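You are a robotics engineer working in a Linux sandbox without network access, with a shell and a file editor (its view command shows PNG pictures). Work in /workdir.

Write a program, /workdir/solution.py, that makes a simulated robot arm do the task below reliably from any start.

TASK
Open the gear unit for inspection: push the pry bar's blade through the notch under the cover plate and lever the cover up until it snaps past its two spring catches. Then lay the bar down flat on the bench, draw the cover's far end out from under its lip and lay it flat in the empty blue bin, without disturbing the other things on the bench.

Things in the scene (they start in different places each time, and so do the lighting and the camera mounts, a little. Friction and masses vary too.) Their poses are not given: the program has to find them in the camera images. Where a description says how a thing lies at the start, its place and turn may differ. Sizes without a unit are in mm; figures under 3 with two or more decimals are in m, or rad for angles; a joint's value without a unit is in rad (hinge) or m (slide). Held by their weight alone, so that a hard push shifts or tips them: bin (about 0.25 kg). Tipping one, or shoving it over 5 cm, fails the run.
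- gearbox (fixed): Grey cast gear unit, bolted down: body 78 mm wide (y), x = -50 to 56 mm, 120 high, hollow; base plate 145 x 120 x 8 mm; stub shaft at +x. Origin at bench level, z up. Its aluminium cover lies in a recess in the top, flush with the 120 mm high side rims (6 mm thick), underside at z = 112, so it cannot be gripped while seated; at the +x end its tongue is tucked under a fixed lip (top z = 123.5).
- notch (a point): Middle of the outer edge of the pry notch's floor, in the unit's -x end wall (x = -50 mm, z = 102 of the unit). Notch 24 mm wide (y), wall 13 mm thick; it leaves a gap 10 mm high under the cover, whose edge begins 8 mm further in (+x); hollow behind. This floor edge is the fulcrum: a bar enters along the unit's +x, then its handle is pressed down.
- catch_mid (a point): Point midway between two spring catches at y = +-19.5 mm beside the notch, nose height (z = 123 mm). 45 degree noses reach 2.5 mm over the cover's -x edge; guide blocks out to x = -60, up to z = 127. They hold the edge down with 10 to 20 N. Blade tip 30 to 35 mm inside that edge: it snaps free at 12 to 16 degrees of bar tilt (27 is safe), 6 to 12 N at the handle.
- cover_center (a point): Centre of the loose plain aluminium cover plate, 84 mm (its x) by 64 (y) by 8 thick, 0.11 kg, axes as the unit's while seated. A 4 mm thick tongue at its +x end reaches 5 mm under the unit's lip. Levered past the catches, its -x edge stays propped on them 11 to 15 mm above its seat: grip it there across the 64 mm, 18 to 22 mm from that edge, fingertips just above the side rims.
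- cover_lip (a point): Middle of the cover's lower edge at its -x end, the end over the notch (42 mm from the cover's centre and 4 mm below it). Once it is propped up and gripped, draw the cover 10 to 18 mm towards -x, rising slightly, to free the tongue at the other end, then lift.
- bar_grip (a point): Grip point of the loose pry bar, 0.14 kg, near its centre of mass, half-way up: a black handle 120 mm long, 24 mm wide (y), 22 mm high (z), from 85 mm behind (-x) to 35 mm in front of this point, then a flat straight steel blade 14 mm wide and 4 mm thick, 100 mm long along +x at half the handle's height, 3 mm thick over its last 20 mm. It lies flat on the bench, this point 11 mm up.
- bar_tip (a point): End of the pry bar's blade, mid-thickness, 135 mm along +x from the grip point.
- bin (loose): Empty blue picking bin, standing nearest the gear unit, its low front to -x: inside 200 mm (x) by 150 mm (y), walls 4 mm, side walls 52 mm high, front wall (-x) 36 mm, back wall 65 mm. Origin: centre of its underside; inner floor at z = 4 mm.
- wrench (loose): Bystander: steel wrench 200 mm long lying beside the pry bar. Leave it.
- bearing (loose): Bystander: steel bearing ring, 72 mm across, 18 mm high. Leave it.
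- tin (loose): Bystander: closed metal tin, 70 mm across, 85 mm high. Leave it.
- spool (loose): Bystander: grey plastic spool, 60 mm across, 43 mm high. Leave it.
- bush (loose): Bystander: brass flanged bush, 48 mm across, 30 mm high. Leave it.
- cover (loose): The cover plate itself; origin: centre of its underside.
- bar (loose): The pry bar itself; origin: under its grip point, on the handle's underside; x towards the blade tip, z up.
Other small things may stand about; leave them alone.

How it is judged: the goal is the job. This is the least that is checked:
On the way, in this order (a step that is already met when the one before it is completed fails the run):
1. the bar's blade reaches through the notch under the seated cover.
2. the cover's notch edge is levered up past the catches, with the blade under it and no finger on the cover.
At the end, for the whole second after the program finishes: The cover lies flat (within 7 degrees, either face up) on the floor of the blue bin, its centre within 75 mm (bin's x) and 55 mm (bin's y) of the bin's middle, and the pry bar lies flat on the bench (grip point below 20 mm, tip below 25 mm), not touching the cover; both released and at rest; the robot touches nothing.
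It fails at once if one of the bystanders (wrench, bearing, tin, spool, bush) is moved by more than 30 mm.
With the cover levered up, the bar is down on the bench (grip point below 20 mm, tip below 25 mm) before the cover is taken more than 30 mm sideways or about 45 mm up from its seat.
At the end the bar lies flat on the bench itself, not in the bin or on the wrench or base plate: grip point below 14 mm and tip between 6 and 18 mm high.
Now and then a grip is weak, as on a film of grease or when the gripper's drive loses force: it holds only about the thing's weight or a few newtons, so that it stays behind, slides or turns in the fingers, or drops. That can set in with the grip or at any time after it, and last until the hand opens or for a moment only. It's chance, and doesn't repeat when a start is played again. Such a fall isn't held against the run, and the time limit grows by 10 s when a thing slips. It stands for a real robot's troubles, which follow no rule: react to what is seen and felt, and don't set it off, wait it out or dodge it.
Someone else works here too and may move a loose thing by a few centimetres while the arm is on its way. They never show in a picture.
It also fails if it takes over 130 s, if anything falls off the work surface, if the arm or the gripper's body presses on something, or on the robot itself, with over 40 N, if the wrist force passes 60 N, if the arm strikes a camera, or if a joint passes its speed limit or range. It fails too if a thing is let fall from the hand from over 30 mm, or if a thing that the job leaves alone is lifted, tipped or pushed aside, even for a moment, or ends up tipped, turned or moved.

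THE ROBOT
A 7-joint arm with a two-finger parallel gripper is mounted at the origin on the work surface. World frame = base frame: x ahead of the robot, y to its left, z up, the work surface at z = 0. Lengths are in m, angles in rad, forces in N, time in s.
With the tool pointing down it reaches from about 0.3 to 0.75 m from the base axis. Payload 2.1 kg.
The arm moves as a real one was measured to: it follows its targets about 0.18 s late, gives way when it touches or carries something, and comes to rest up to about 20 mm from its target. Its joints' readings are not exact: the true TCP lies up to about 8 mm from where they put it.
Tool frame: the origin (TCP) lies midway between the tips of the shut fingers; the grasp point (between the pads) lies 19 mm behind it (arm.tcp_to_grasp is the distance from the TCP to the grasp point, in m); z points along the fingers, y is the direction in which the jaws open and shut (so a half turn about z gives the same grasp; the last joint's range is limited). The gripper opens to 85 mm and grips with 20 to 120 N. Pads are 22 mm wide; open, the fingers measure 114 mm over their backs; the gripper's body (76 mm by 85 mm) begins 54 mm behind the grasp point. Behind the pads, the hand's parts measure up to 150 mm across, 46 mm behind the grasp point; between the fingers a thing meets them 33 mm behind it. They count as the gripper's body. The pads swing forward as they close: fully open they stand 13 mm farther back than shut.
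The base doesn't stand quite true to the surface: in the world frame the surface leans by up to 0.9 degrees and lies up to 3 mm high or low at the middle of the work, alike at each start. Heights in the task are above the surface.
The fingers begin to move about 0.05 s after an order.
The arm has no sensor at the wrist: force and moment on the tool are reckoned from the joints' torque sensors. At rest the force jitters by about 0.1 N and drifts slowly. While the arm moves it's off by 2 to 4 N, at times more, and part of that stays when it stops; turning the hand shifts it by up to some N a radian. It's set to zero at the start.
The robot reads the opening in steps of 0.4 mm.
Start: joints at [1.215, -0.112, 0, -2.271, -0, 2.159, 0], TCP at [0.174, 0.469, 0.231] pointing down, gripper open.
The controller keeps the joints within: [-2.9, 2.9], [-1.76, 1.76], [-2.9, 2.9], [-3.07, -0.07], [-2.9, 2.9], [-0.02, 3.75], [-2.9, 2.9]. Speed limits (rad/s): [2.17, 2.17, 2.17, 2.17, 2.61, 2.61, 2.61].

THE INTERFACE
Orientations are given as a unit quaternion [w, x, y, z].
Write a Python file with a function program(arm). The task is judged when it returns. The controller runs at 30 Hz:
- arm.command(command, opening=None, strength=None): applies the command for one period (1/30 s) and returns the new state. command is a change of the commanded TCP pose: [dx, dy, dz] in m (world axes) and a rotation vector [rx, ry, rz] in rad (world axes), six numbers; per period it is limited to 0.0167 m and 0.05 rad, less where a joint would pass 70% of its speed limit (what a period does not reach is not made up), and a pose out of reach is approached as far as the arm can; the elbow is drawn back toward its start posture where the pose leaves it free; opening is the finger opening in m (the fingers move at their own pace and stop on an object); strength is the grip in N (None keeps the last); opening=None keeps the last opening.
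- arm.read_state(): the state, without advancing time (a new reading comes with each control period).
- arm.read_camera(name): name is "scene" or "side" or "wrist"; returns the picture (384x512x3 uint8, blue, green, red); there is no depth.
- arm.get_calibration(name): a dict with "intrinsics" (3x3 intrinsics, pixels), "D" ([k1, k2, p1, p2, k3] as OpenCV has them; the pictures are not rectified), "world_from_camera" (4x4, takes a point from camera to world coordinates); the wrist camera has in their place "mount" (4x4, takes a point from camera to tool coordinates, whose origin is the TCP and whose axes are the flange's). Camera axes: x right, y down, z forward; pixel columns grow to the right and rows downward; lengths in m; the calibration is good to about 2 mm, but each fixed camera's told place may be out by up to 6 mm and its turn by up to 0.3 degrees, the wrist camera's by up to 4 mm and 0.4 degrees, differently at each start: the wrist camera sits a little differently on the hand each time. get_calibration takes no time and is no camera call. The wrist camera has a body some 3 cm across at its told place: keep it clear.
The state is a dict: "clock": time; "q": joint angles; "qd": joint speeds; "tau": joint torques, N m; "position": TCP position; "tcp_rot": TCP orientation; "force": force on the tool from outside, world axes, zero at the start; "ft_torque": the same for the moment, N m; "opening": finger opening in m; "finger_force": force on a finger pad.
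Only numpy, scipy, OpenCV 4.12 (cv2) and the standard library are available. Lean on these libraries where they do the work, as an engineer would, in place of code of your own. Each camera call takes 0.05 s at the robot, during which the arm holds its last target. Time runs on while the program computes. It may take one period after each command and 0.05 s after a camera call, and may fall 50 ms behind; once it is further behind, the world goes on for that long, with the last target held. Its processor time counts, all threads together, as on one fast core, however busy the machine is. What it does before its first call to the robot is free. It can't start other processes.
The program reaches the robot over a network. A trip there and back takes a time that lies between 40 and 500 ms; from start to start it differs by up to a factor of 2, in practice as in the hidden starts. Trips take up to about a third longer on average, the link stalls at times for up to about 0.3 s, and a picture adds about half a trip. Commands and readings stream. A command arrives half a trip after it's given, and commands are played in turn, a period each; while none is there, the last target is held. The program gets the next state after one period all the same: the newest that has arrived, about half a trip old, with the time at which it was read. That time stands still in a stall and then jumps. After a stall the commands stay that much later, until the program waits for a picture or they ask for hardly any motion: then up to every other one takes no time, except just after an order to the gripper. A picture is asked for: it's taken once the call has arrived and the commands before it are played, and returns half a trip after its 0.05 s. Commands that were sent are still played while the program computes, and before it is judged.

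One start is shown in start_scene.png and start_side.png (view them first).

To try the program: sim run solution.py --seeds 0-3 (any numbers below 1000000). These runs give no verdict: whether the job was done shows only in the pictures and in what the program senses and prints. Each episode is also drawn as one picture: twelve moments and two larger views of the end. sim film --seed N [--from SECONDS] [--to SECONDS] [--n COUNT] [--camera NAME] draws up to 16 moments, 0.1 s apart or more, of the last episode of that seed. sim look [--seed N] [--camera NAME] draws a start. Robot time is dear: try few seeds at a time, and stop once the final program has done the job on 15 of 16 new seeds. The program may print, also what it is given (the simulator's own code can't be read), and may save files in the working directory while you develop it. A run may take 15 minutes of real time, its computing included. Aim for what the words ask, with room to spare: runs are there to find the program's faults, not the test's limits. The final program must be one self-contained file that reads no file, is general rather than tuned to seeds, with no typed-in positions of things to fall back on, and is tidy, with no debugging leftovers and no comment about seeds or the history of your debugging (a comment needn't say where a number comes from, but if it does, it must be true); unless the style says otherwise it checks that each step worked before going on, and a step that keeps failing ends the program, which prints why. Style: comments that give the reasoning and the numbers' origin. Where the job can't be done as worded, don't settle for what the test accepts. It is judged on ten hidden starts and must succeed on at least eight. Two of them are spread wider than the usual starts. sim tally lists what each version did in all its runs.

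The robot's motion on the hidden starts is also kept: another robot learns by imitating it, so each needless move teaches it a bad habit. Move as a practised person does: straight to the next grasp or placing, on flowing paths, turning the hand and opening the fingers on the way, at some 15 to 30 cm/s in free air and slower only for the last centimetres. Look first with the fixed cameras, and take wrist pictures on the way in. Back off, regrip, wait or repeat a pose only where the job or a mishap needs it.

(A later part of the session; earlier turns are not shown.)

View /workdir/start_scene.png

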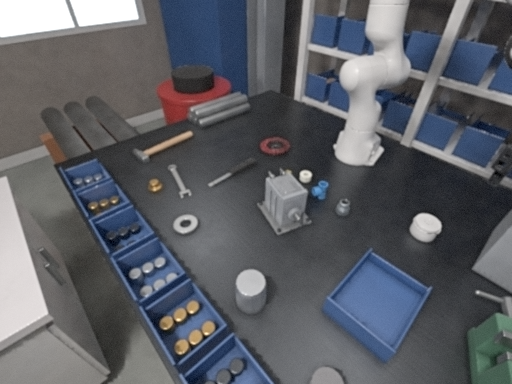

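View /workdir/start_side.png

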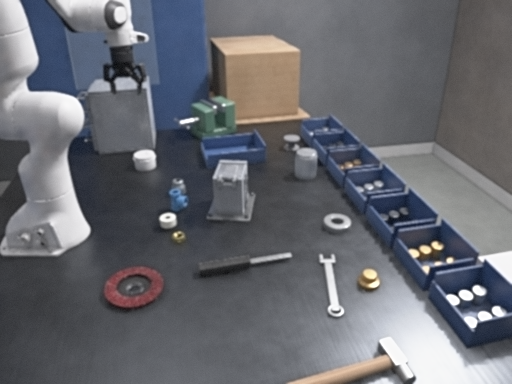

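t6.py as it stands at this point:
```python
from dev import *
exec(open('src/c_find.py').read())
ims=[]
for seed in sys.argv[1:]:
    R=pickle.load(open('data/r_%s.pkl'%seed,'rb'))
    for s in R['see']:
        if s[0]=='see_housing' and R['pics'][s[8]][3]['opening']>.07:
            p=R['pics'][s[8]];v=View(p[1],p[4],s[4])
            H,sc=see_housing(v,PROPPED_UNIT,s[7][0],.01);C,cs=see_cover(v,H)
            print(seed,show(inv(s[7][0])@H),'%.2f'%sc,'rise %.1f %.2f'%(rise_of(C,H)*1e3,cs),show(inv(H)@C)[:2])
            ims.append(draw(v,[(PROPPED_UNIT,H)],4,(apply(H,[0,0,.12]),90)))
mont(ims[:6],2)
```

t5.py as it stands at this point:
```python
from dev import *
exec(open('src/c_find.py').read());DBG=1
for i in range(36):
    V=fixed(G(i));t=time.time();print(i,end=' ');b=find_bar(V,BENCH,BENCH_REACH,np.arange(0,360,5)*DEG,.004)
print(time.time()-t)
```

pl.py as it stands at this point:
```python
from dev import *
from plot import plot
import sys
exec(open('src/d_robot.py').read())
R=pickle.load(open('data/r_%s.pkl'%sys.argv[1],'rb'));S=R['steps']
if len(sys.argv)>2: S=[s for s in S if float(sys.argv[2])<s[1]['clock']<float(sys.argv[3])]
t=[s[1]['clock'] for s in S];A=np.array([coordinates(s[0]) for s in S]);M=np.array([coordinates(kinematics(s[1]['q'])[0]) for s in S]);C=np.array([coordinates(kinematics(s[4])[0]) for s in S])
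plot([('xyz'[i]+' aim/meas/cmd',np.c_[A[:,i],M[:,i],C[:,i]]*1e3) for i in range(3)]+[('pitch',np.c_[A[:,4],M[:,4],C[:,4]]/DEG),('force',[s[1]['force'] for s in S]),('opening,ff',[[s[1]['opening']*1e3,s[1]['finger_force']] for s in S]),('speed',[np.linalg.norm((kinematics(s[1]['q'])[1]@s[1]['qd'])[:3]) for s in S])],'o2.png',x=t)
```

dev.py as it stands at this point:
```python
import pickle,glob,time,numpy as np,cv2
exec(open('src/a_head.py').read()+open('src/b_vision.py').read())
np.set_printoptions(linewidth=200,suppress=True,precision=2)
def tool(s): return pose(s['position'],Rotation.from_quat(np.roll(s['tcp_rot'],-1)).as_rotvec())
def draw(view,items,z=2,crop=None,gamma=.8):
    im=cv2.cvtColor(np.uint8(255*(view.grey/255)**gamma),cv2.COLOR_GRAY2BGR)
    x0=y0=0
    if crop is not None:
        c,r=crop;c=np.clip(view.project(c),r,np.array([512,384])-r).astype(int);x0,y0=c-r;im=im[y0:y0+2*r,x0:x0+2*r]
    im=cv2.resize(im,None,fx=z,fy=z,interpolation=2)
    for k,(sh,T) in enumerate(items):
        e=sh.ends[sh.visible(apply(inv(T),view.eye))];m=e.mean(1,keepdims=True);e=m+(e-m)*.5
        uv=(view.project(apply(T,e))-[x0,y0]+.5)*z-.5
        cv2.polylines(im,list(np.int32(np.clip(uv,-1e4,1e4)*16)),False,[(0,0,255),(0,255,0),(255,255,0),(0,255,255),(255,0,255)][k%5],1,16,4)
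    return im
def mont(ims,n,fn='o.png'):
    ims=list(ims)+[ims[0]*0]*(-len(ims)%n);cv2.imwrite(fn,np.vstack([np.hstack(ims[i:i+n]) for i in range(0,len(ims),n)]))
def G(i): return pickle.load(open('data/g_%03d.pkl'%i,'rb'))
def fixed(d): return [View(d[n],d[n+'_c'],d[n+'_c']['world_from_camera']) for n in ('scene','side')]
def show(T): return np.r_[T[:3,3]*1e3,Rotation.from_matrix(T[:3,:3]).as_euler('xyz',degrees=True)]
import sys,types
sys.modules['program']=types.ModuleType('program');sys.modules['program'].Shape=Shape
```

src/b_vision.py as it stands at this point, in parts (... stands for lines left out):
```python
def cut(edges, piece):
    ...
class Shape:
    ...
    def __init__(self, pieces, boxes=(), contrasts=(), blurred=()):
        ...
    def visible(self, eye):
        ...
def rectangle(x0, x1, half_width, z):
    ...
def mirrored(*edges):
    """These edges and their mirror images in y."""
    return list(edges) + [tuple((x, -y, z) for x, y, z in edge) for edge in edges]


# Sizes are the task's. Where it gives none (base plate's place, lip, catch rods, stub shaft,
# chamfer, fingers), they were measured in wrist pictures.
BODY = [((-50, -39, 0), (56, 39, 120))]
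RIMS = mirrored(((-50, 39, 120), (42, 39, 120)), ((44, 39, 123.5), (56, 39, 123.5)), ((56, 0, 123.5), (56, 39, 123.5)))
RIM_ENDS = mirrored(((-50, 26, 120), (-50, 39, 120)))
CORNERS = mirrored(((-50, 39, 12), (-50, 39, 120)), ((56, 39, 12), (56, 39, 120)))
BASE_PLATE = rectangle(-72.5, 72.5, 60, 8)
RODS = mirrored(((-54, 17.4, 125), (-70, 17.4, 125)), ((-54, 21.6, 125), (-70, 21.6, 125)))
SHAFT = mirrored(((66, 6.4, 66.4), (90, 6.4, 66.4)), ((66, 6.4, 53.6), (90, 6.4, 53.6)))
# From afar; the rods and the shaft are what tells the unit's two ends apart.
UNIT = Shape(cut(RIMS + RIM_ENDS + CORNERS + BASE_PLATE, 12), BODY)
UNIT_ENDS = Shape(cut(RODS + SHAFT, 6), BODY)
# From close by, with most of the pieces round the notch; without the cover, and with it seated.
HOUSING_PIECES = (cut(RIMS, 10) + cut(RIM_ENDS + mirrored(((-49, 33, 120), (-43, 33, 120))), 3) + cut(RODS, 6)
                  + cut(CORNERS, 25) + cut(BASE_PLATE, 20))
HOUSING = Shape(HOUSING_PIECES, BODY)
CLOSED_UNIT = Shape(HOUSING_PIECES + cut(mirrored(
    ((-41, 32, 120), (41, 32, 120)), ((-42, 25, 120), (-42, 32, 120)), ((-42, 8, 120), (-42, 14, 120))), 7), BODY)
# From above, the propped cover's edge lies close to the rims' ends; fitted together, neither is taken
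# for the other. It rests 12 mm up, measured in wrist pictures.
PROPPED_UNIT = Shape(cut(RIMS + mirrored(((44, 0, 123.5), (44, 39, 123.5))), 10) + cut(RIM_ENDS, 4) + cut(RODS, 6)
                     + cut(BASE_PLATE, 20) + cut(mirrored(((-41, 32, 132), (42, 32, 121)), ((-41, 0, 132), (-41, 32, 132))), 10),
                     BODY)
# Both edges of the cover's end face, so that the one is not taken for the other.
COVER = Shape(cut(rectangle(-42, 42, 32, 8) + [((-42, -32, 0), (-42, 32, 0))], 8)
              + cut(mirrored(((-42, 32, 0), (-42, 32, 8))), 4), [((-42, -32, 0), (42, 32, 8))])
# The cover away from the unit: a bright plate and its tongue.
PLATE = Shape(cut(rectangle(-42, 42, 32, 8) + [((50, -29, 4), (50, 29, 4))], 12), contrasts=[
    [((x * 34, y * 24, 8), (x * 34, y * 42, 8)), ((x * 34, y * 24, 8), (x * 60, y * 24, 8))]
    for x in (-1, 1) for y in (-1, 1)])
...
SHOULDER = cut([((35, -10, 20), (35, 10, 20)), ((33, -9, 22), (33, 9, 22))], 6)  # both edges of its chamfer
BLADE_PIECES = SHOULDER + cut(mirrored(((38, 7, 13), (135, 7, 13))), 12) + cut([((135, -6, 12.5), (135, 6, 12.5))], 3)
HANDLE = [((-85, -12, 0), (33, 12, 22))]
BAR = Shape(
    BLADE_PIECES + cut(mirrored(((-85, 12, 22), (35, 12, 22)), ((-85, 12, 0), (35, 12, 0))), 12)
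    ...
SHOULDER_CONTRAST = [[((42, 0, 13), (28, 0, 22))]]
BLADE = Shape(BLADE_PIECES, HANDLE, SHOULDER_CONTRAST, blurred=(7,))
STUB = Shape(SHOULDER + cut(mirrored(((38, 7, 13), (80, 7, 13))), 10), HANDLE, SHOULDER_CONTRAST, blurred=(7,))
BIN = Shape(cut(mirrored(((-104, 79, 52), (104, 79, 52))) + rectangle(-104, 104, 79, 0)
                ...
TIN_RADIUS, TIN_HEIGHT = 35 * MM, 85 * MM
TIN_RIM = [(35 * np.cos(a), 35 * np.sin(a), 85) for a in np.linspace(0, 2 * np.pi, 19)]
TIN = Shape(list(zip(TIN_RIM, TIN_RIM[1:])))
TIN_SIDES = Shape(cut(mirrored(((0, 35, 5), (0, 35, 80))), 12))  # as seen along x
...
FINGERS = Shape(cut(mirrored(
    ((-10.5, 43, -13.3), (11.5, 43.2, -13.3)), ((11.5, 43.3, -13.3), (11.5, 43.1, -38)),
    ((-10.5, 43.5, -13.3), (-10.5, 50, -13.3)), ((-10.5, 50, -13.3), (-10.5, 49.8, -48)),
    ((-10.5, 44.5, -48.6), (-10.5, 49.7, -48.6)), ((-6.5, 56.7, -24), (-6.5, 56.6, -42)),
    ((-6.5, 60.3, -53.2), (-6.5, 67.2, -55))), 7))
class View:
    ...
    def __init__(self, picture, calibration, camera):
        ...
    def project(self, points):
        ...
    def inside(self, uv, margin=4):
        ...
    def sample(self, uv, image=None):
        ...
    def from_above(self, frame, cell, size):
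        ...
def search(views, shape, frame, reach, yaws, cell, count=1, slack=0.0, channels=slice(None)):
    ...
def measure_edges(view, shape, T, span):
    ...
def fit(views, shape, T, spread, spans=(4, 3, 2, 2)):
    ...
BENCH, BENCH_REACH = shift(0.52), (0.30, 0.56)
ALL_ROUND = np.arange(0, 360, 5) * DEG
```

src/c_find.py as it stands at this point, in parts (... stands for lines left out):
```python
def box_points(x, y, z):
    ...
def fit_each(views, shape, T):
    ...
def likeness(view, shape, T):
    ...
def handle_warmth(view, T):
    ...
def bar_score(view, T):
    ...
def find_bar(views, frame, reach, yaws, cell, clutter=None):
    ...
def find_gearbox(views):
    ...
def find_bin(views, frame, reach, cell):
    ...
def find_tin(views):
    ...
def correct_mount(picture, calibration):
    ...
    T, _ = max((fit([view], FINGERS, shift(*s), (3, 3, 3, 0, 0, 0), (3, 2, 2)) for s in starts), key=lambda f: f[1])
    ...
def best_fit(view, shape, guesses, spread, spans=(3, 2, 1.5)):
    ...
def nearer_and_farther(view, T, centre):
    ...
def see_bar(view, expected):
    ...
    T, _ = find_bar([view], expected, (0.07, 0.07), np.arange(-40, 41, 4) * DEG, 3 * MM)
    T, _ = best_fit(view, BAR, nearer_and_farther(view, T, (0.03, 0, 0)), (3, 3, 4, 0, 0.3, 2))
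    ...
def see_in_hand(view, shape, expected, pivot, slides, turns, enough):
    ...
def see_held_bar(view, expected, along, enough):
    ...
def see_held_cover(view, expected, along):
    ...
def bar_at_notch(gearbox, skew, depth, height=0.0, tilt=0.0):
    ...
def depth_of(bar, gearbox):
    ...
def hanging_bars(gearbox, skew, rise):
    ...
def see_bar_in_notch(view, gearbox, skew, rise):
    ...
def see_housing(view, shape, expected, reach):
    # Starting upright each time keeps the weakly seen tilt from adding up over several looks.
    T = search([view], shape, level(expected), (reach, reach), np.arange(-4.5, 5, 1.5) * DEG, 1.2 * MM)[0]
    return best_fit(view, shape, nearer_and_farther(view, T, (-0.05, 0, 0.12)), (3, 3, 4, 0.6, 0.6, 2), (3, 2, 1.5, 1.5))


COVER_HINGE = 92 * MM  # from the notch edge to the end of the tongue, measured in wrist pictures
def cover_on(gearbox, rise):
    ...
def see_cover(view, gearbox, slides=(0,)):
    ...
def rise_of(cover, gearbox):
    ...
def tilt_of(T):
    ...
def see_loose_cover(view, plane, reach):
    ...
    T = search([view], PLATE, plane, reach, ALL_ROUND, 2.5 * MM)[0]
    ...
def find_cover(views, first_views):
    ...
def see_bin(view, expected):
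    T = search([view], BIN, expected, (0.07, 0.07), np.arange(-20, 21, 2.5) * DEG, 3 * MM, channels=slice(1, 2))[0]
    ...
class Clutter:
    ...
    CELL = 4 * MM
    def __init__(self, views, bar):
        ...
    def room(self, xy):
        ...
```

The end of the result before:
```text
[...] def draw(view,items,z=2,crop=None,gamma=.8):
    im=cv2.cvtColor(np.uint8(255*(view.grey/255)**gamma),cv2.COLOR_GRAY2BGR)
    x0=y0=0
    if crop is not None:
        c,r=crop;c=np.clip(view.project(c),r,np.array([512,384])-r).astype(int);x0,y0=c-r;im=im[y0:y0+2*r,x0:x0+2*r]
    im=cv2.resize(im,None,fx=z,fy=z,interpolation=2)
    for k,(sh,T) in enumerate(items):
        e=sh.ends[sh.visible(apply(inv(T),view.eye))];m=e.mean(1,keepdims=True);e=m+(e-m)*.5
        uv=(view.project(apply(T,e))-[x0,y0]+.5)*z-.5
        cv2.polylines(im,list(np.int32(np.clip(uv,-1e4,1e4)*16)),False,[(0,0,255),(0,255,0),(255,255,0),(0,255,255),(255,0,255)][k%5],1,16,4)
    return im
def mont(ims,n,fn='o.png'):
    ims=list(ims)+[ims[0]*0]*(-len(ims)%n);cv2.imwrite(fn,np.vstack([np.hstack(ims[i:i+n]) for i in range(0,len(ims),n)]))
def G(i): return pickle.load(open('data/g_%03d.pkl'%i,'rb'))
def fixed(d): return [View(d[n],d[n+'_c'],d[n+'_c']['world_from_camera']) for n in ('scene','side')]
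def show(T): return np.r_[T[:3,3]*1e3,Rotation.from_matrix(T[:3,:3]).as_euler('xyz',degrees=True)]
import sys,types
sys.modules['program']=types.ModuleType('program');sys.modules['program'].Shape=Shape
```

```bash
cd /workdir; python3 t6.py 1 2 3 4; cat last.txt | head -120
```

View /workdir/o.png

```text
1 [-2.11 -4.47  2.25  0.35  0.16 -0.03] 0.51 rise 17.9 0.51 [1.07 0.4 ]
2 [ 0.93 -1.76  2.87 -0.18  0.2  -0.45] 0.57 rise 10.5 0.70 [-0.81  0.12]
3 [-1.09 -3.05 -0.25 -0.37 -0.21  0.1 ] 0.61 rise 14.3 0.79 [0.82 0.03]
4 [ 0.48 -1.99 -0.02  0.01 -0.38 -0.34] 0.55 rise 14.2 0.71 [ 0.56 -0.31]
seed 1: ran (24.89 s, 0.94 s of it while the program computed)
  peaks (forces smoothed over 0.04 s; joint_speed as a share of its limit): {'wrist_N': 14.73, 'joint_speed': 0.68}
  printed:
      1.1 find_bar [428.6, -185.8, -0.0, -0.0, -0.0, -32.7] rel  s=0.96 421ms
    plan along -25 lean 18 skew -21 gap 10
          look: off aim [-3.5, 2.7, 1.6, 0.3, -0.1, 0.1] qd 0.043 F [-0.1, 4.2, 1.6] q7 -2.23 q4 -2.86 op 42.2
      5.7 see_bar [428.2, -188.1, -1.8, 0.0, -0.0, -32.2] rel [0.9, -2.2, -1.8, 0.0, -0.0, 0.5] s=1.28 51ms
          look: off aim [4.3, -2.9, -5.1, -0.1, -0.3, 0.3] qd 0.062 F [-3.3, 3.6, -0.9] q7 1.18 q4 -1.69 op 21.5
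     11.6 see_held_bar [661.5, 0.6, 137.9, -0.3, 0.1, 90.2] rel [-0.4, 0.3, -0.0, -0.0, -0.0, 0.4] s=1.01 4ms
     11.6 see_housing [642.3, 154.8, -1.3, -0.5, -0.2, 108.8] rel [-1.2, 0.4, -1.3, -0.5, -0.2, -1.7] s=0.58 16ms
          look: off aim [-0.1, -1.0, -0.2, -0.0, -0.1, -0.2] qd 0.003 F [-2.6, 1.4, -0.8] q7 1.11 q4 -1.56 op 21.5
     15.4 see_housing [643.1, 156.3, 2.4, -0.0, -0.0, 109.2] rel [1.1, -1.2, 3.7, 0.5, 0.2, 0.4] s=0.53 15ms
     15.4 see_cover [642.3, 157.0, 123.2, -0.1, 10.2, 108.9] rel [1.0, 0.6, 120.8, -0.1, 10.2, -0.3] s=0.68 15ms
          RISE 16.2
          lever True steady True
          look: off aim [-0.2, -0.8, 1.6, 0.1, -0.0, 0.0] qd 0.008 F [-3.0, 0.3, 1.7] q7 0.53 q4 -1.47 op 42.2
     19.1 see_bar [626.1, -110.0, -11.0, 0.0, -0.0, 133.7] rel [-8.9, -0.9, -9.2, 0.0, -0.0, 0.9] s=1.00 51ms
          look: off aim [-0.9, -1.3, 1.8, -0.1, -0.1, -0.0] qd 0.005 F [-4.6, 2.9, 0.9] q7 1.47 q4 -1.73 op 78.1
     21.9 see_housing [647.4, 154.2, -0.8, 0.1, -0.2, 109.0] rel [-2.2, -4.6, 0.5, 0.5, -0.0, 0.3] s=0.52 19ms
     21.9 see_cover [647.2, 155.1, 122.1, 0.1, 12.3, 109.1] rel [1.4, 0.0, 122.8, 0.0, 12.6, 0.0] s=0.50 16ms
          RISE 20.0
    Stopped: the arm ran into something on its way.
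    FILE data/tmp_58471836.pkl
seed 2: ran (29.55 s, 1.09 s of it while the program computed)
  peaks (forces smoothed over 0.04 s; joint_speed as a share of its limit): {'wrist_N': 24.51, 'joint_speed': 0.54}; upsets: ['bar was moved 19 mm at 5.1 s']
  printed:
      1.1 find_bar [630.8, -215.0, -0.0, 0.0, -0.0, 65.6] rel  s=1.16 404ms
    plan along 12 lean 18 skew 0 gap 284
          look: off aim [1.4, 0.2, -1.6, -0.1, 0.1, 0.0] qd 0.084 F [-1.0, 0.3, 1.3] q7 1.18 q4 -1.72 op 42.2
      6.2 see_bar [646.9, -235.4, 0.4, 0.0, 0.0, 65.5] rel [-12.0, -23.1, 0.4, 0.0, 0.0, -0.1] s=1.26 54ms
          look: off aim [-2.5, 0.1, 0.6, 0.1, 0.0, -0.0] qd 0.001 F [-0.5, -1.2, -2.4] q7 1.19 q4 -2.26 op 21.5
     10.2 see_held_bar [497.9, -149.5, 143.6, 0.0, -0.1, 73.5] rel [0.2, -0.1, 0.0, 0.0, 0.0, 0.1] s=1.09 3ms
     10.2 see_housing [554.2, 15.1, 1.1, -0.1, 0.1, 72.1] rel [-11.4, -4.7, 1.1, -0.1, 0.1, -1.3] s=0.62 19ms
          look: off aim [-0.1, -1.3, -2.5, -0.3, -0.0, 0.1] qd 0.012 F [-2.0, -0.1, -2.9] q7 0.78 q4 -2.21 op 21.5
     13.8 see_housing [553.6, 18.3, 1.3, 0.2, 0.1, 72.2] rel [2.8, 1.6, 0.2, 0.3, -0.1, 0.1] s=0.61 14ms
     13.8 see_cover [555.3, 19.1, 122.0, 0.3, 10.2, 72.9] rel [1.2, -1.0, 120.7, 0.1, 10.1, 0.7] s=0.73 19ms
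          RISE 16.1
          lever True steady True
          look: off aim [1.0, -0.7, 0.6, -0.1, -0.0, 0.2] qd 0.001 F [-2.1, -0.1, -0.1] q7 0.96 q4 -1.89 op 42.2
     17.3 see_bar [515.6, -318.8, 0.9, -0.0, -0.0, 71.9] rel [0.1, -0.6, 0.5, -0.0, -0.0, -0.2] s=1.24 55ms
          look: off aim [-0.5, -1.3, 1.7, -0.2, 0.0, -0.2] qd 0.043 F [-2.3, -0.1, 0.1] q7 1.91 q4 -2.18 op 78.1
     20.3 see_housing [557.0, 19.0, 5.2, -0.1, -0.1, 71.6] rel [4.5, -1.4, 4.1, -0.0, -0.2, -0.5] s=0.53 19ms
     20.3 see_cover [556.1, 17.1, 124.2, -0.1, 7.6, 71.7] rel [-1.8, 0.0, 119.0, 0.0, 7.7, 0.1] s=0.54 16ms
          RISE 12.6
          look: off aim [0.6, -0.8, 0.4, 0.1, 0.0, 0.0] qd 0.058 F [-0.9, -1.2, -0.0] q7 2.08 q4 -2.56 op 61.4
     24.6 see_bin [384.8, 291.8, -0.6, 0.0, -0.0, -5.5] rel [7.1, -2.9, -0.6, 0.0, -0.0, -0.1] s=0.64 10ms
     24.6 see_held_cover [378.9, 295.3, 142.1, 0.0, -0.3, 84.9] rel [0.8, -0.2, -3.4, 0.0, -0.2, 0.3] s=0.66 101ms
          look: off aim [1.2, 0.2, -0.0, -0.0, 0.1, 0.1] qd 0.028 F [-1.3, 0.7, -1.5] q7 2.06 q4 -2.57 op 78.1
     28.1 see_loose_cover [391.8, 293.5, 7.3, -0.1, -0.1, 84.8] rel [2.4, -6.7, 4.0, -0.1, -0.1, 0.4] s=1.16 19ms
    Done: the cover is in the bin and the bar on the bench.
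    FILE data/tmp_59105001.pkl
seed 3: ran (30.81 s, 1.18 s of it while the program computed)
  peaks (forces smoothed over 0.04 s; joint_speed as a share of its limit): {'wrist_N': 15.83, 'joint_speed': 0.5}; upsets: ['bar was moved 25 mm at 5.1 s']
  printed:
      1.4 find_bar [546.7, -282.7, 0.0, 0.0, 0.0, -161.5] rel  s=1.10 422ms
    plan along 12 lean 18 skew 0 gap 167
          look: off aim [1.0, 1.7, -0.8, 0.2, 0.0, -0.0] qd 0.028 F [-0.0, -0.4, 1.1] q7 -0.74 q4 -1.62 op 42.2
      6.6 see_bar [531.7, -268.4, -0.4, -0.0, 0.0, -161.9] rel [9.7, -18.3, -0.4, -0.0, 0.0, -0.4] s=1.26 58ms
          look: off aim [-0.4, -0.5, -0.5, 0.1, 0.2, -0.1] qd 0.027 F [-1.0, -3.6, -2.8] q7 0.99 q4 -1.97 op 21.5
     11.2 see_held_bar [566.3, -123.4, 142.4, 0.2, -0.1, 93.0] rel [-0.6, 0.1, -0.1, -0.0, 0.0, 0.3] s=1.09 4ms
     11.2 see_housing [558.2, 53.6, 1.8, -0.0, 0.0, 93.0] rel [-6.1, -0.1, 1.8, -0.0, 0.0, 0.1] s=0.66 15ms
          look: off aim [-0.6, -2.4, -2.9, -0.3, -0.2, 0.2] qd 0.015 F [-3.0, -2.4, -4.6] q7 0.77 q4 -1.89 op 21.5
     14.8 see_housing [557.5, 54.7, 2.7, 0.1, 0.2, 93.4] rel [1.1, 0.6, 0.9, 0.1, 0.2, 0.4] s=0.69 15ms
     14.8 see_cover [558.3, 56.8, 122.4, 0.2, 9.3, 93.7] rel [1.7, -0.6, 119.7, 0.1, 9.1, 0.2] s=0.61 19ms
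          RISE 14.3
          lever True steady True
          look: off aim [0.5, -1.1, 2.3, -0.0, -0.2, 0.0] qd 0.001 F [0.0, -3.0, -0.2] q7 0.48 q4 -2.28 op 42.2
     18.8 see_bar [420.6, -219.1, -0.0, 0.0, -0.0, 107.9] rel [-3.1, 0.4, 0.3, 0.0, -0.0, -0.1] s=1.32 51ms
          look: off aim [-1.5, -2.3, 1.8, -0.3, 0.0, -0.1] qd 0.031 F [-1.0, -2.1, -0.9] q7 1.61 q4 -2.14 op 78.1
     21.7 see_housing [561.3, 52.8, -1.4, 0.1, -0.0, 93.3] rel [-1.0, -3.0, -3.3, 0.1, -0.0, 0.3] s=0.55 19ms
     21.7 see_cover [560.5, 52.9, 120.6, 0.0, 11.3, 93.1] rel [0.2, 1.0, 122.0, -0.1, 11.3, -0.1] s=0.75 15ms
          RISE 18.3
          look: off aim [0.3, 0.6, -1.2, 0.1, 0.1, 0.2] qd 0.001 F [-1.3, -3.6, -1.6] q7 1.77 q4 -1.90 op 61.8
     25.9 see_bin [604.5, 256.2, -3.0, -0.0, 0.0, -0.3] rel [6.4, -3.3, -3.0, -0.0, -0.0, -0.5] s=0.66 7ms
     25.9 see_held_cover [597.9, 262.4, 146.2, 0.1, -4.5, 90.7] rel [2.3, 0.4, 2.3, -0.0, -4.4, 0.2] s=0.74 108ms
          look: off aim [0.8, -0.3, -0.3, -0.0, -0.0, -0.1] qd 0.004 F [-1.9, -1.3, -2.7] q7 1.75 q4 -1.90 op 78.1
     29.3 see_loose_cover [609.2, 256.4, 8.8, -0.0, -0.0, 90.5] rel [0.2, -4.7, 7.8, -0.0, -0.0, 0.8] s=1.19 19ms
    Done: the cover is in the bin and the bar on the bench.
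    FILE data/tmp_48091905.pkl
seed 4: ran (24.23 s, 0.99 s of it while the program computed)
  peaks (forces smoothed over 0.04 s; joint_speed as a share of its limit): {'wrist_N': 9.65, 'joint_speed': 0.36}
  printed:
      1.1 find_bar [385.7, -332.9, -0.0, 0.0, 0.0, -23.9] rel  s=1.00 401ms
    plan along 12 lean 18 skew 0 gap 202
          look: off aim [-0.2, 2.0, 2.5, 0.4, -0.4, -0.1] qd 0.067 F [3.4, -0.4, 1.5] q7 2.29 q4 -2.63 op 42.2
      6.7 see_bar [395.7, -333.9, -2.2, -0.0, -0.0, -23.5] rel [9.6, 3.1, -2.2, -0.0, -0.0, 0.5] s=1.26 53ms
          look: off aim [-0.7, -1.5, -2.2, -0.3, -0.3, 0.2] qd 0.001 F [3.1, 1.2, -0.4] q7 1.36 q4 -1.90 op 21.5
     11.2 see_held_bar [608.6, -144.6, 140.8, -0.3, 0.2, 73.2] rel [0.0, 0.3, 0.0, -0.0, -0.0, 0.0] s=1.09 3ms
     11.2 see_housing [670.5, 30.7, 1.3, -0.3, 0.0, 71.8] rel [1.4, -7.5, 1.3, -0.3, 0.0, -1.3] s=0.59 15ms
          look: off aim [-0.4, -2.1, -3.6, -0.3, -0.0, -0.1] qd 0.008 F [3.8, 2.1, -0.2] q7 1.03 q4 -1.87 op 21.5
     14.7 see_housing [670.1, 32.9, 2.3, -0.2, 0.1, 72.0] rel [1.9, 1.1, 1.0, 0.1, 0.0, 0.3] s=0.60 15ms
     14.7 see_cover [670.4, 32.8, 122.9, -0.1, 9.8, 72.3] rel [-0.1, -0.8, 120.6, 0.1, 9.7, 0.3] s=0.54 19ms
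          RISE 15.7
          lever True steady True
          look: off aim [1.4, -0.6, 0.8, -0.0, -0.1, -0.1] qd 0.002 F [3.4, 2.3, 3.5] q7 1.05 q4 -1.76 op 42.2
     18.2 see_bar [556.4, -319.5, -2.7, -0.0, 0.0, 71.1] rel [-1.1, -2.3, -0.5, -0.0, 0.0, -0.6] s=1.21 51ms
          look: off aim [0.1, -1.6, -0.6, -0.3, 0.0, -0.1] qd 0.008 F [2.4, 1.9, 1.0] q7 1.96 q4 -1.71 op 78.1
     21.2 see_housing [672.5, 33.8, 4.3, -0.1, 0.0, 71.7] rel [3.5, -0.9, 3.0, 0.3, -0.0, -0.1] s=0.50 19ms
     21.2 see_cover [672.4, 32.6, 124.2, -0.1, 8.9, 71.2] rel [-1.3, -0.4, 119.9, -0.1, 8.9, -0.5] s=0.54 16ms
          RISE 14.4
    Stopped: the arm ran into something on its way.
    FILE data/tmp_63135283.pkl
seed 1 drawn, picture: /workdir/pics/film_61_1.png
seed 2 drawn, picture: /workdir/pics/film_61_2.png
seed 3 drawn, picture: /workdir/pics/film_61_3.png
seed 4 drawn, picture: /workdir/pics/film_61_4.png
4 run
```

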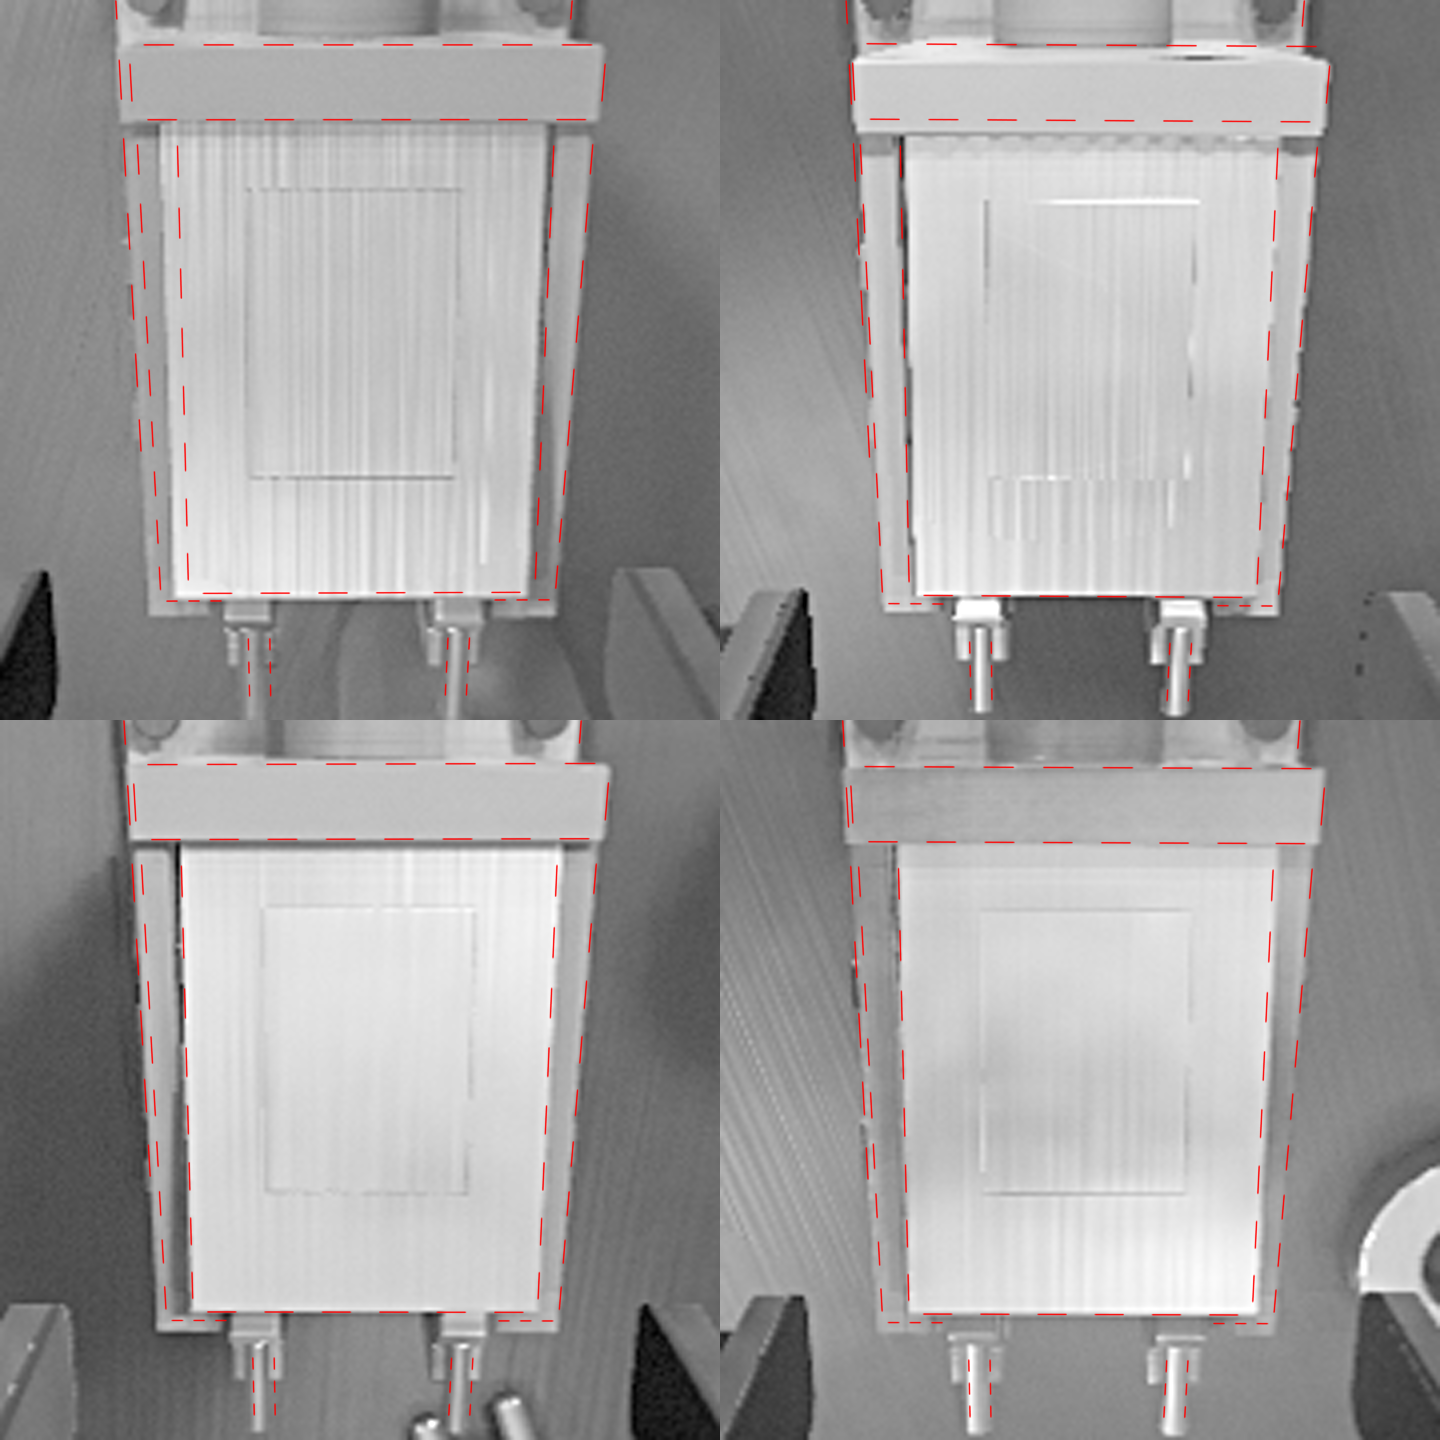

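```bash
cd /workdir; cat > t8.py <<'E'
from dev import *
exec(open('src/c_find.py').read())
V=[]
for seed in '1234':
    R=pickle.load(open('data/r_%s.pkl'%seed,'rb'))
    for s in R['see']:
        if s[0]=='see_housing' and R['pics'][s[8]][3]['opening']>.07:
            p=R['pics'][s[8]];V.append((View(p[1],p[4],s[4]),s[7][0]))
def mk(a,b,e,bp=True):
    return Shape(cut(mirrored(((-50,39,120),(42,39,120)),((a,39,123.5),(b,39,123.5)),((b,0,123.5),(b,39,123.5)),((a,0,123.5),(a,39,123.5))),10)+cut(RIM_ENDS,4)+cut(RODS,6)+(cut(BASE_PLATE,20) if bp else [])+cut(mirrored(((e,32,132),(42,32,121)),((e,0,132),(e,32,132))),10),BODY)
res=[]
for a in (44,45,46):
  for b in (56,57,58):
    for e in (-41,-40,-39):
        sh=mk(a,b,e);sc=[]
        for v,E in V:
            T,_=see_housing(v,sh,E,.01)
            g=[T@shift(x*MM,y*MM,z*MM) for x in (-2,0,2) for y in (-1.5,0,1.5) for z in (-3,0,3)]
            sc.append(best_fit(v,sh,g,(3,3,4,.6,.6,2),(2,1.5,1.5))[1])
        res.append((np.mean(sc),a,b,e,np.round(sc,2)))
for r in sorted(res,key=lambda r:-r[0])[:8]:print(r)
E
python3 t8.py
```

```text
(np.float64(0.6075742722680594), 44, 57, -39, array([0.53, 0.69, 0.64, 0.57]))
(np.float64(0.6053892887972672), 44, 58, -39, array([0.57, 0.68, 0.62, 0.55]))
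(np.float64(0.6007478952538499), 45, 57, -39, array([0.54, 0.67, 0.64, 0.56]))
(np.float64(0.5979719110816097), 45, 58, -39, array([0.52, 0.67, 0.65, 0.55]))
(np.float64(0.5963588051091312), 44, 56, -39, array([0.48, 0.68, 0.64, 0.59]))
(np.float64(0.5888336659387935), 44, 56, -40, array([0.52, 0.65, 0.61, 0.56]))
(np.float64(0.5870965359827947), 44, 57, -40, array([0.52, 0.66, 0.62, 0.56]))
(np.float64(0.5868296080387011), 44, 56, -41, array([0.56, 0.61, 0.61, 0.57]))
```

```bash
cd /workdir; cat > e1.py <<'E'
from ed import F
f=F('a_head.py');f.save()
import re
for name in ('a_head.py','b_vision.py'):
    s=open('src/'+name).read()
    if 'RIMS = mirrored' in s:
        f=F(name)
        f.sub("RIMS = mirrored(((-50, 39, 120), (42, 39, 120)), ((44, 39, 123.5), (56, 39, 123.5)), ((56, 0, 123.5), (56, 39, 123.5)))",
              "RIMS = mirrored(((-50, 39, 120), (42, 39, 120)), ((45, 39, 123.5), (57, 39, 123.5)), ((57, 0, 123.5), (57, 39, 123.5)))")
        f.between("# From above, the propped","# Both edges of the cover's end face",'''# From above, the propped cover's edge lies close to the rims' ends; fitted together, neither is
# taken for the other.
PROPPED_UNIT = Shape(cut(RIMS + mirrored(((45, 0, 123.5), (45, 39, 123.5))), 10) + cut(RIM_ENDS, 4) + cut(RODS, 6)
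                     + cut(mirrored(((-39.5, 32, 132), (42, 32, 121)), ((-39.5, 0, 132), (-39.5, 32, 132))), 10)
                     + cut(BASE_PLATE, 20), BODY)
''')
        f.save()
f=F('c_find.py')
f.sub('''    return best_fit(view, shape, nearer_and_farther(view, T, (-0.05, 0, 0.12)), (3, 3, 4, 0.6, 0.6, 2), (3, 2, 1.5, 1.5))
''','''    spread = (3, 3, 4, 0.6, 0.6, 2)
    T, _ = best_fit(view, shape, nearer_and_farther(view, T, (-0.05, 0, 0.12)), spread, (3, 2, 1.5))
    # Parallel edges lie 2 mm apart here, so the fit may have settled on a neighbour.
    nudges = [(0, 0), (2, 0), (-2, 0), (0, 2), (0, -2)]
    return best_fit(view, shape, [T @ shift(x * MM, y * MM) for x, y in nudges], np.multiply(spread, 0.5), (2, 1.5))
''')
f.save()
E
cat ed.py; python3 e1.py; python3 t6.py 1 2 3 4; grep -n "Both edges" src/*.py
```

View /workdir/o.png

```text
class F:
    def __init__(s,n): s.n='src/'+n;s.t=open(s.n).read()
    def sub(s,a,b):
        assert a in s.t,a
        s.t=s.t.replace(a,b);return s
    def between(s,a,b,new):
        i=s.t.index(a);j=s.t.index(b,i);s.t=s.t[:i]+new+s.t[j:];return s
    def save(s): open(s.n,'w').write(s.t)
1 [-6.74 -4.36 -0.25  0.75  0.41  0.18] 0.47 rise 13.8 0.51 [1.86 0.1 ]
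2 [ 0.61 -1.87  3.18 -0.24 -0.33 -0.37] 0.62 rise 11.5 0.70 [0.84 0.08]
3 [-1.27 -3.02  0.64 -0.42 -0.56  0.19] 0.61 rise 10.5 0.78 [ 0.46 -0.08]
4 [-1.79 -2.11  0.31 -0.06  0.11 -0.33] 0.55 rise 13.8 0.71 [ 1.84 -0.33]
src/b_vision.py:69:# Both edges of the cover's end face, so that the one is not taken for the other.
```

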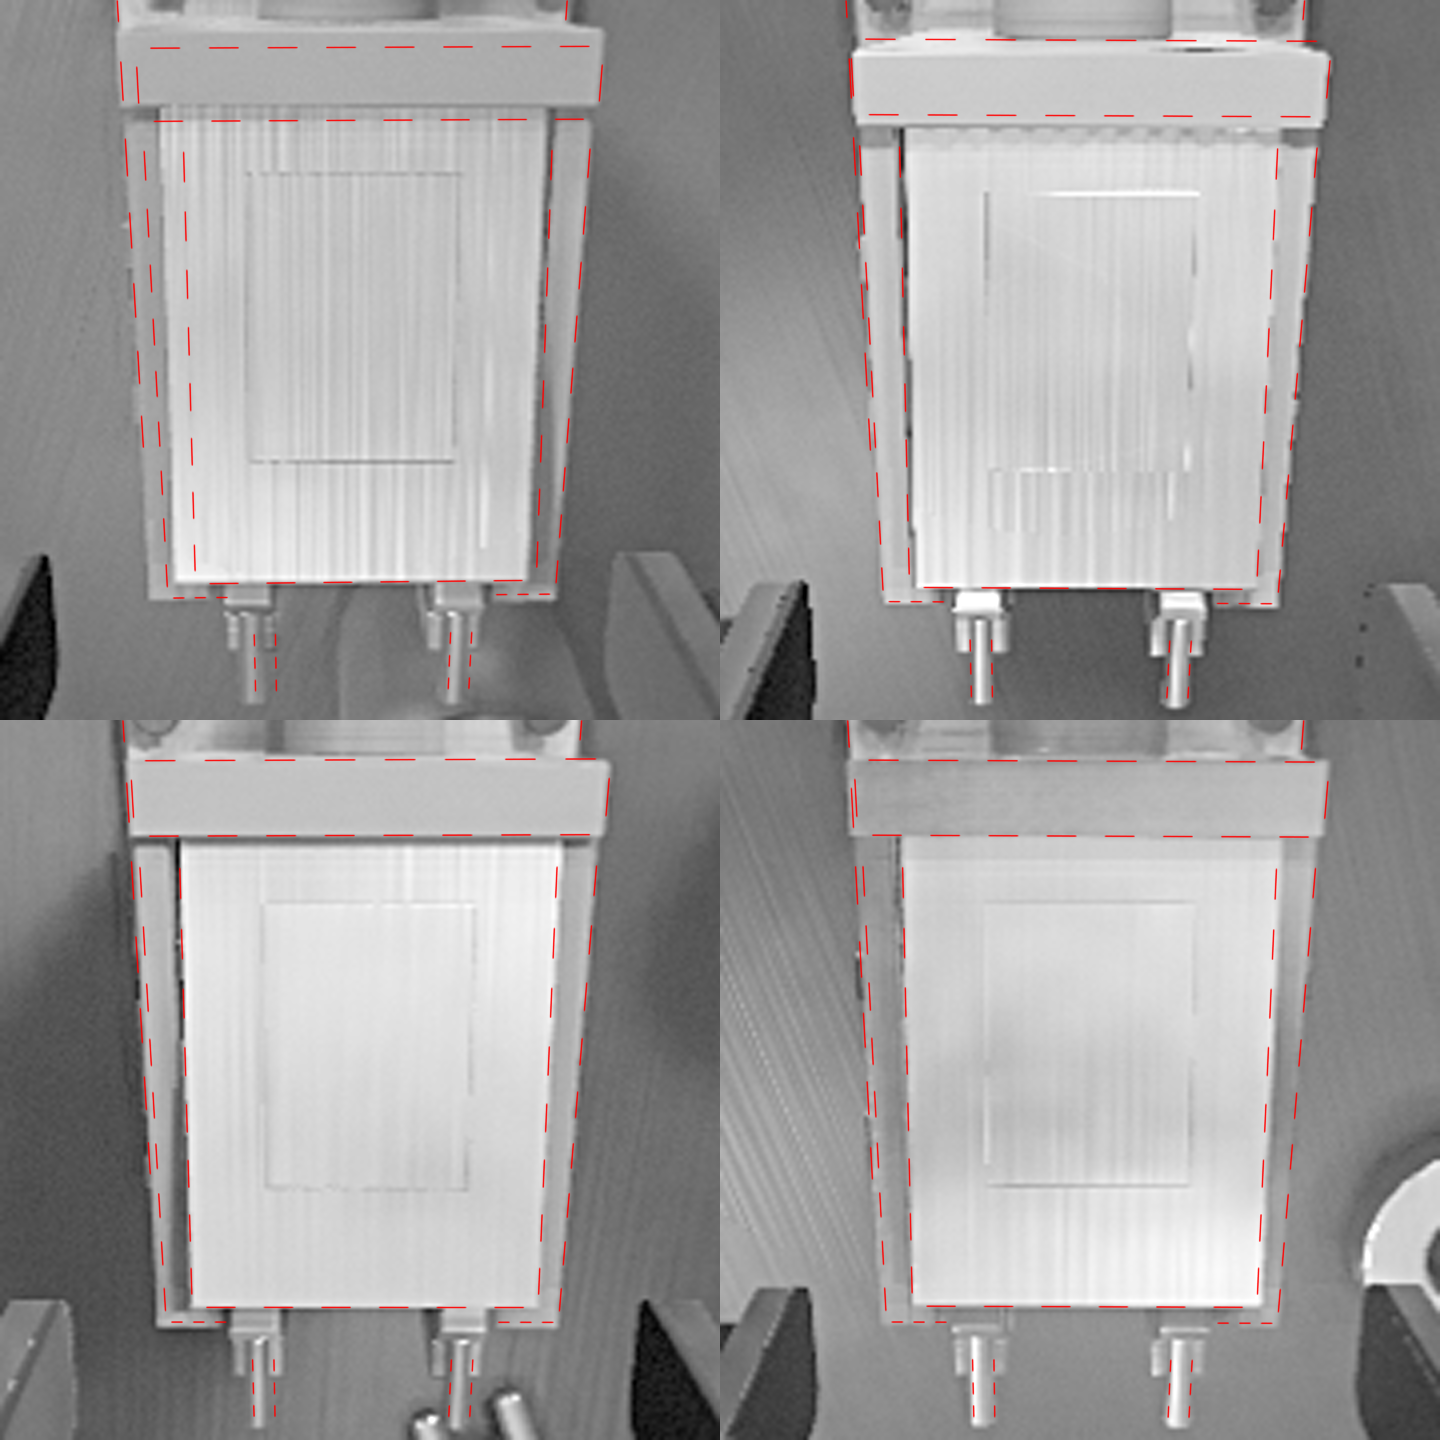

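```bash
cd /workdir; cat > t8.py <<'E'
from dev import *
exec(open('src/c_find.py').read())
ims=[]
for seed in sys.argv[1:]:
    R=pickle.load(open('data/r_%s.pkl'%seed,'rb'))
    p=R['pics'][-1];print('mount corr',show(p[5]@inv(p[4]['mount'])))
    for s in R['see']:
        if s[0]=='see_housing' and R['pics'][s[8]][3]['opening']>.07:
            p=R['pics'][s[8]];v=View(p[1],p[4],s[4]);E=level(s[7][0])
            r=[fit([v],PROPPED_UNIT,E@shift(x*MM,y*MM,z*MM),(3,3,4,.6,.6,2),(3,2,1.5,1.5)) for x in range(-6,7,2) for y in range(-7,2,2) for z in range(-6,13,3)]
            r.sort(key=lambda f:-f[1])
            for T,sc in r[:40:8]: print(seed,show(inv(E)@T),'%.2f'%sc)
            ims.append(draw(v,[(PROPPED_UNIT,r[0][0])],4,(apply(T,[0,0,.12]),90)))
mont(ims,2)
E
python3 t8.py 1 2 3 4
```

View /workdir/o.png

```text
mount corr [-1.25 -2.58  0.41  0.   -0.   -0.  ]
1 [-2.43 -2.46  5.59 -0.13 -0.19 -0.13] 0.55
1 [-3.98 -2.74  4.9  -0.22  0.14 -0.24] 0.54
1 [-4.14 -4.31  3.88 -0.23  0.14  0.15] 0.51
1 [-2.28 -4.55  0.15  0.11 -0.45  0.27] 0.48
1 [-6.86 -6.44 -6.43  0.   -0.09 -0.13] 0.46
mount corr [-2.74  0.4  -0.6  -0.   -0.   -0.  ]
2 [ 0.38 -1.59  3.53 -0.23 -0.57 -0.33] 0.63
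2 [ 0.67 -1.41  3.34 -0.12 -0.17 -0.39] 0.61
2 [ 0.7  -1.5   3.74 -0.17 -0.01 -0.39] 0.60
2 [-2.15 -2.08  0.9  -0.15  0.01 -0.21] 0.58
2 [-1.73 -0.54  0.05  0.04  0.05 -0.2 ] 0.53
mount corr [ 0.74  0.2   0.74 -0.    0.   -0.  ]
3 [-1.24 -1.23  3.41  0.12 -0.39 -0.05] 0.62
3 [-1.41 -2.89  0.62 -0.35 -0.46  0.18] 0.60
3 [-1.18 -0.94  3.66  0.15 -0.27 -0.58] 0.56
3 [-4.47 -3.02 -1.1  -0.25  0.05  0.04] 0.53
3 [-0.98 -3.03 -0.35 -0.35 -0.05  0.09] 0.52
mount corr [ 0.89  0.21 -2.72  0.   -0.   -0.  ]
4 [-1.7  -2.07  0.58 -0.35  0.13 -0.33] 0.55
4 [-1.76 -2.07  0.11 -0.35  0.12 -0.34] 0.54
4 [ 0.45 -0.66  3.45  0.07 -0.17 -0.06] 0.52
4 [ 0.68 -1.06  4.97 -0.03  0.13 -0.23] 0.49
4 [ 1.09 -1.99 -0.83 -0.26  0.28 -0.42] 0.45
```

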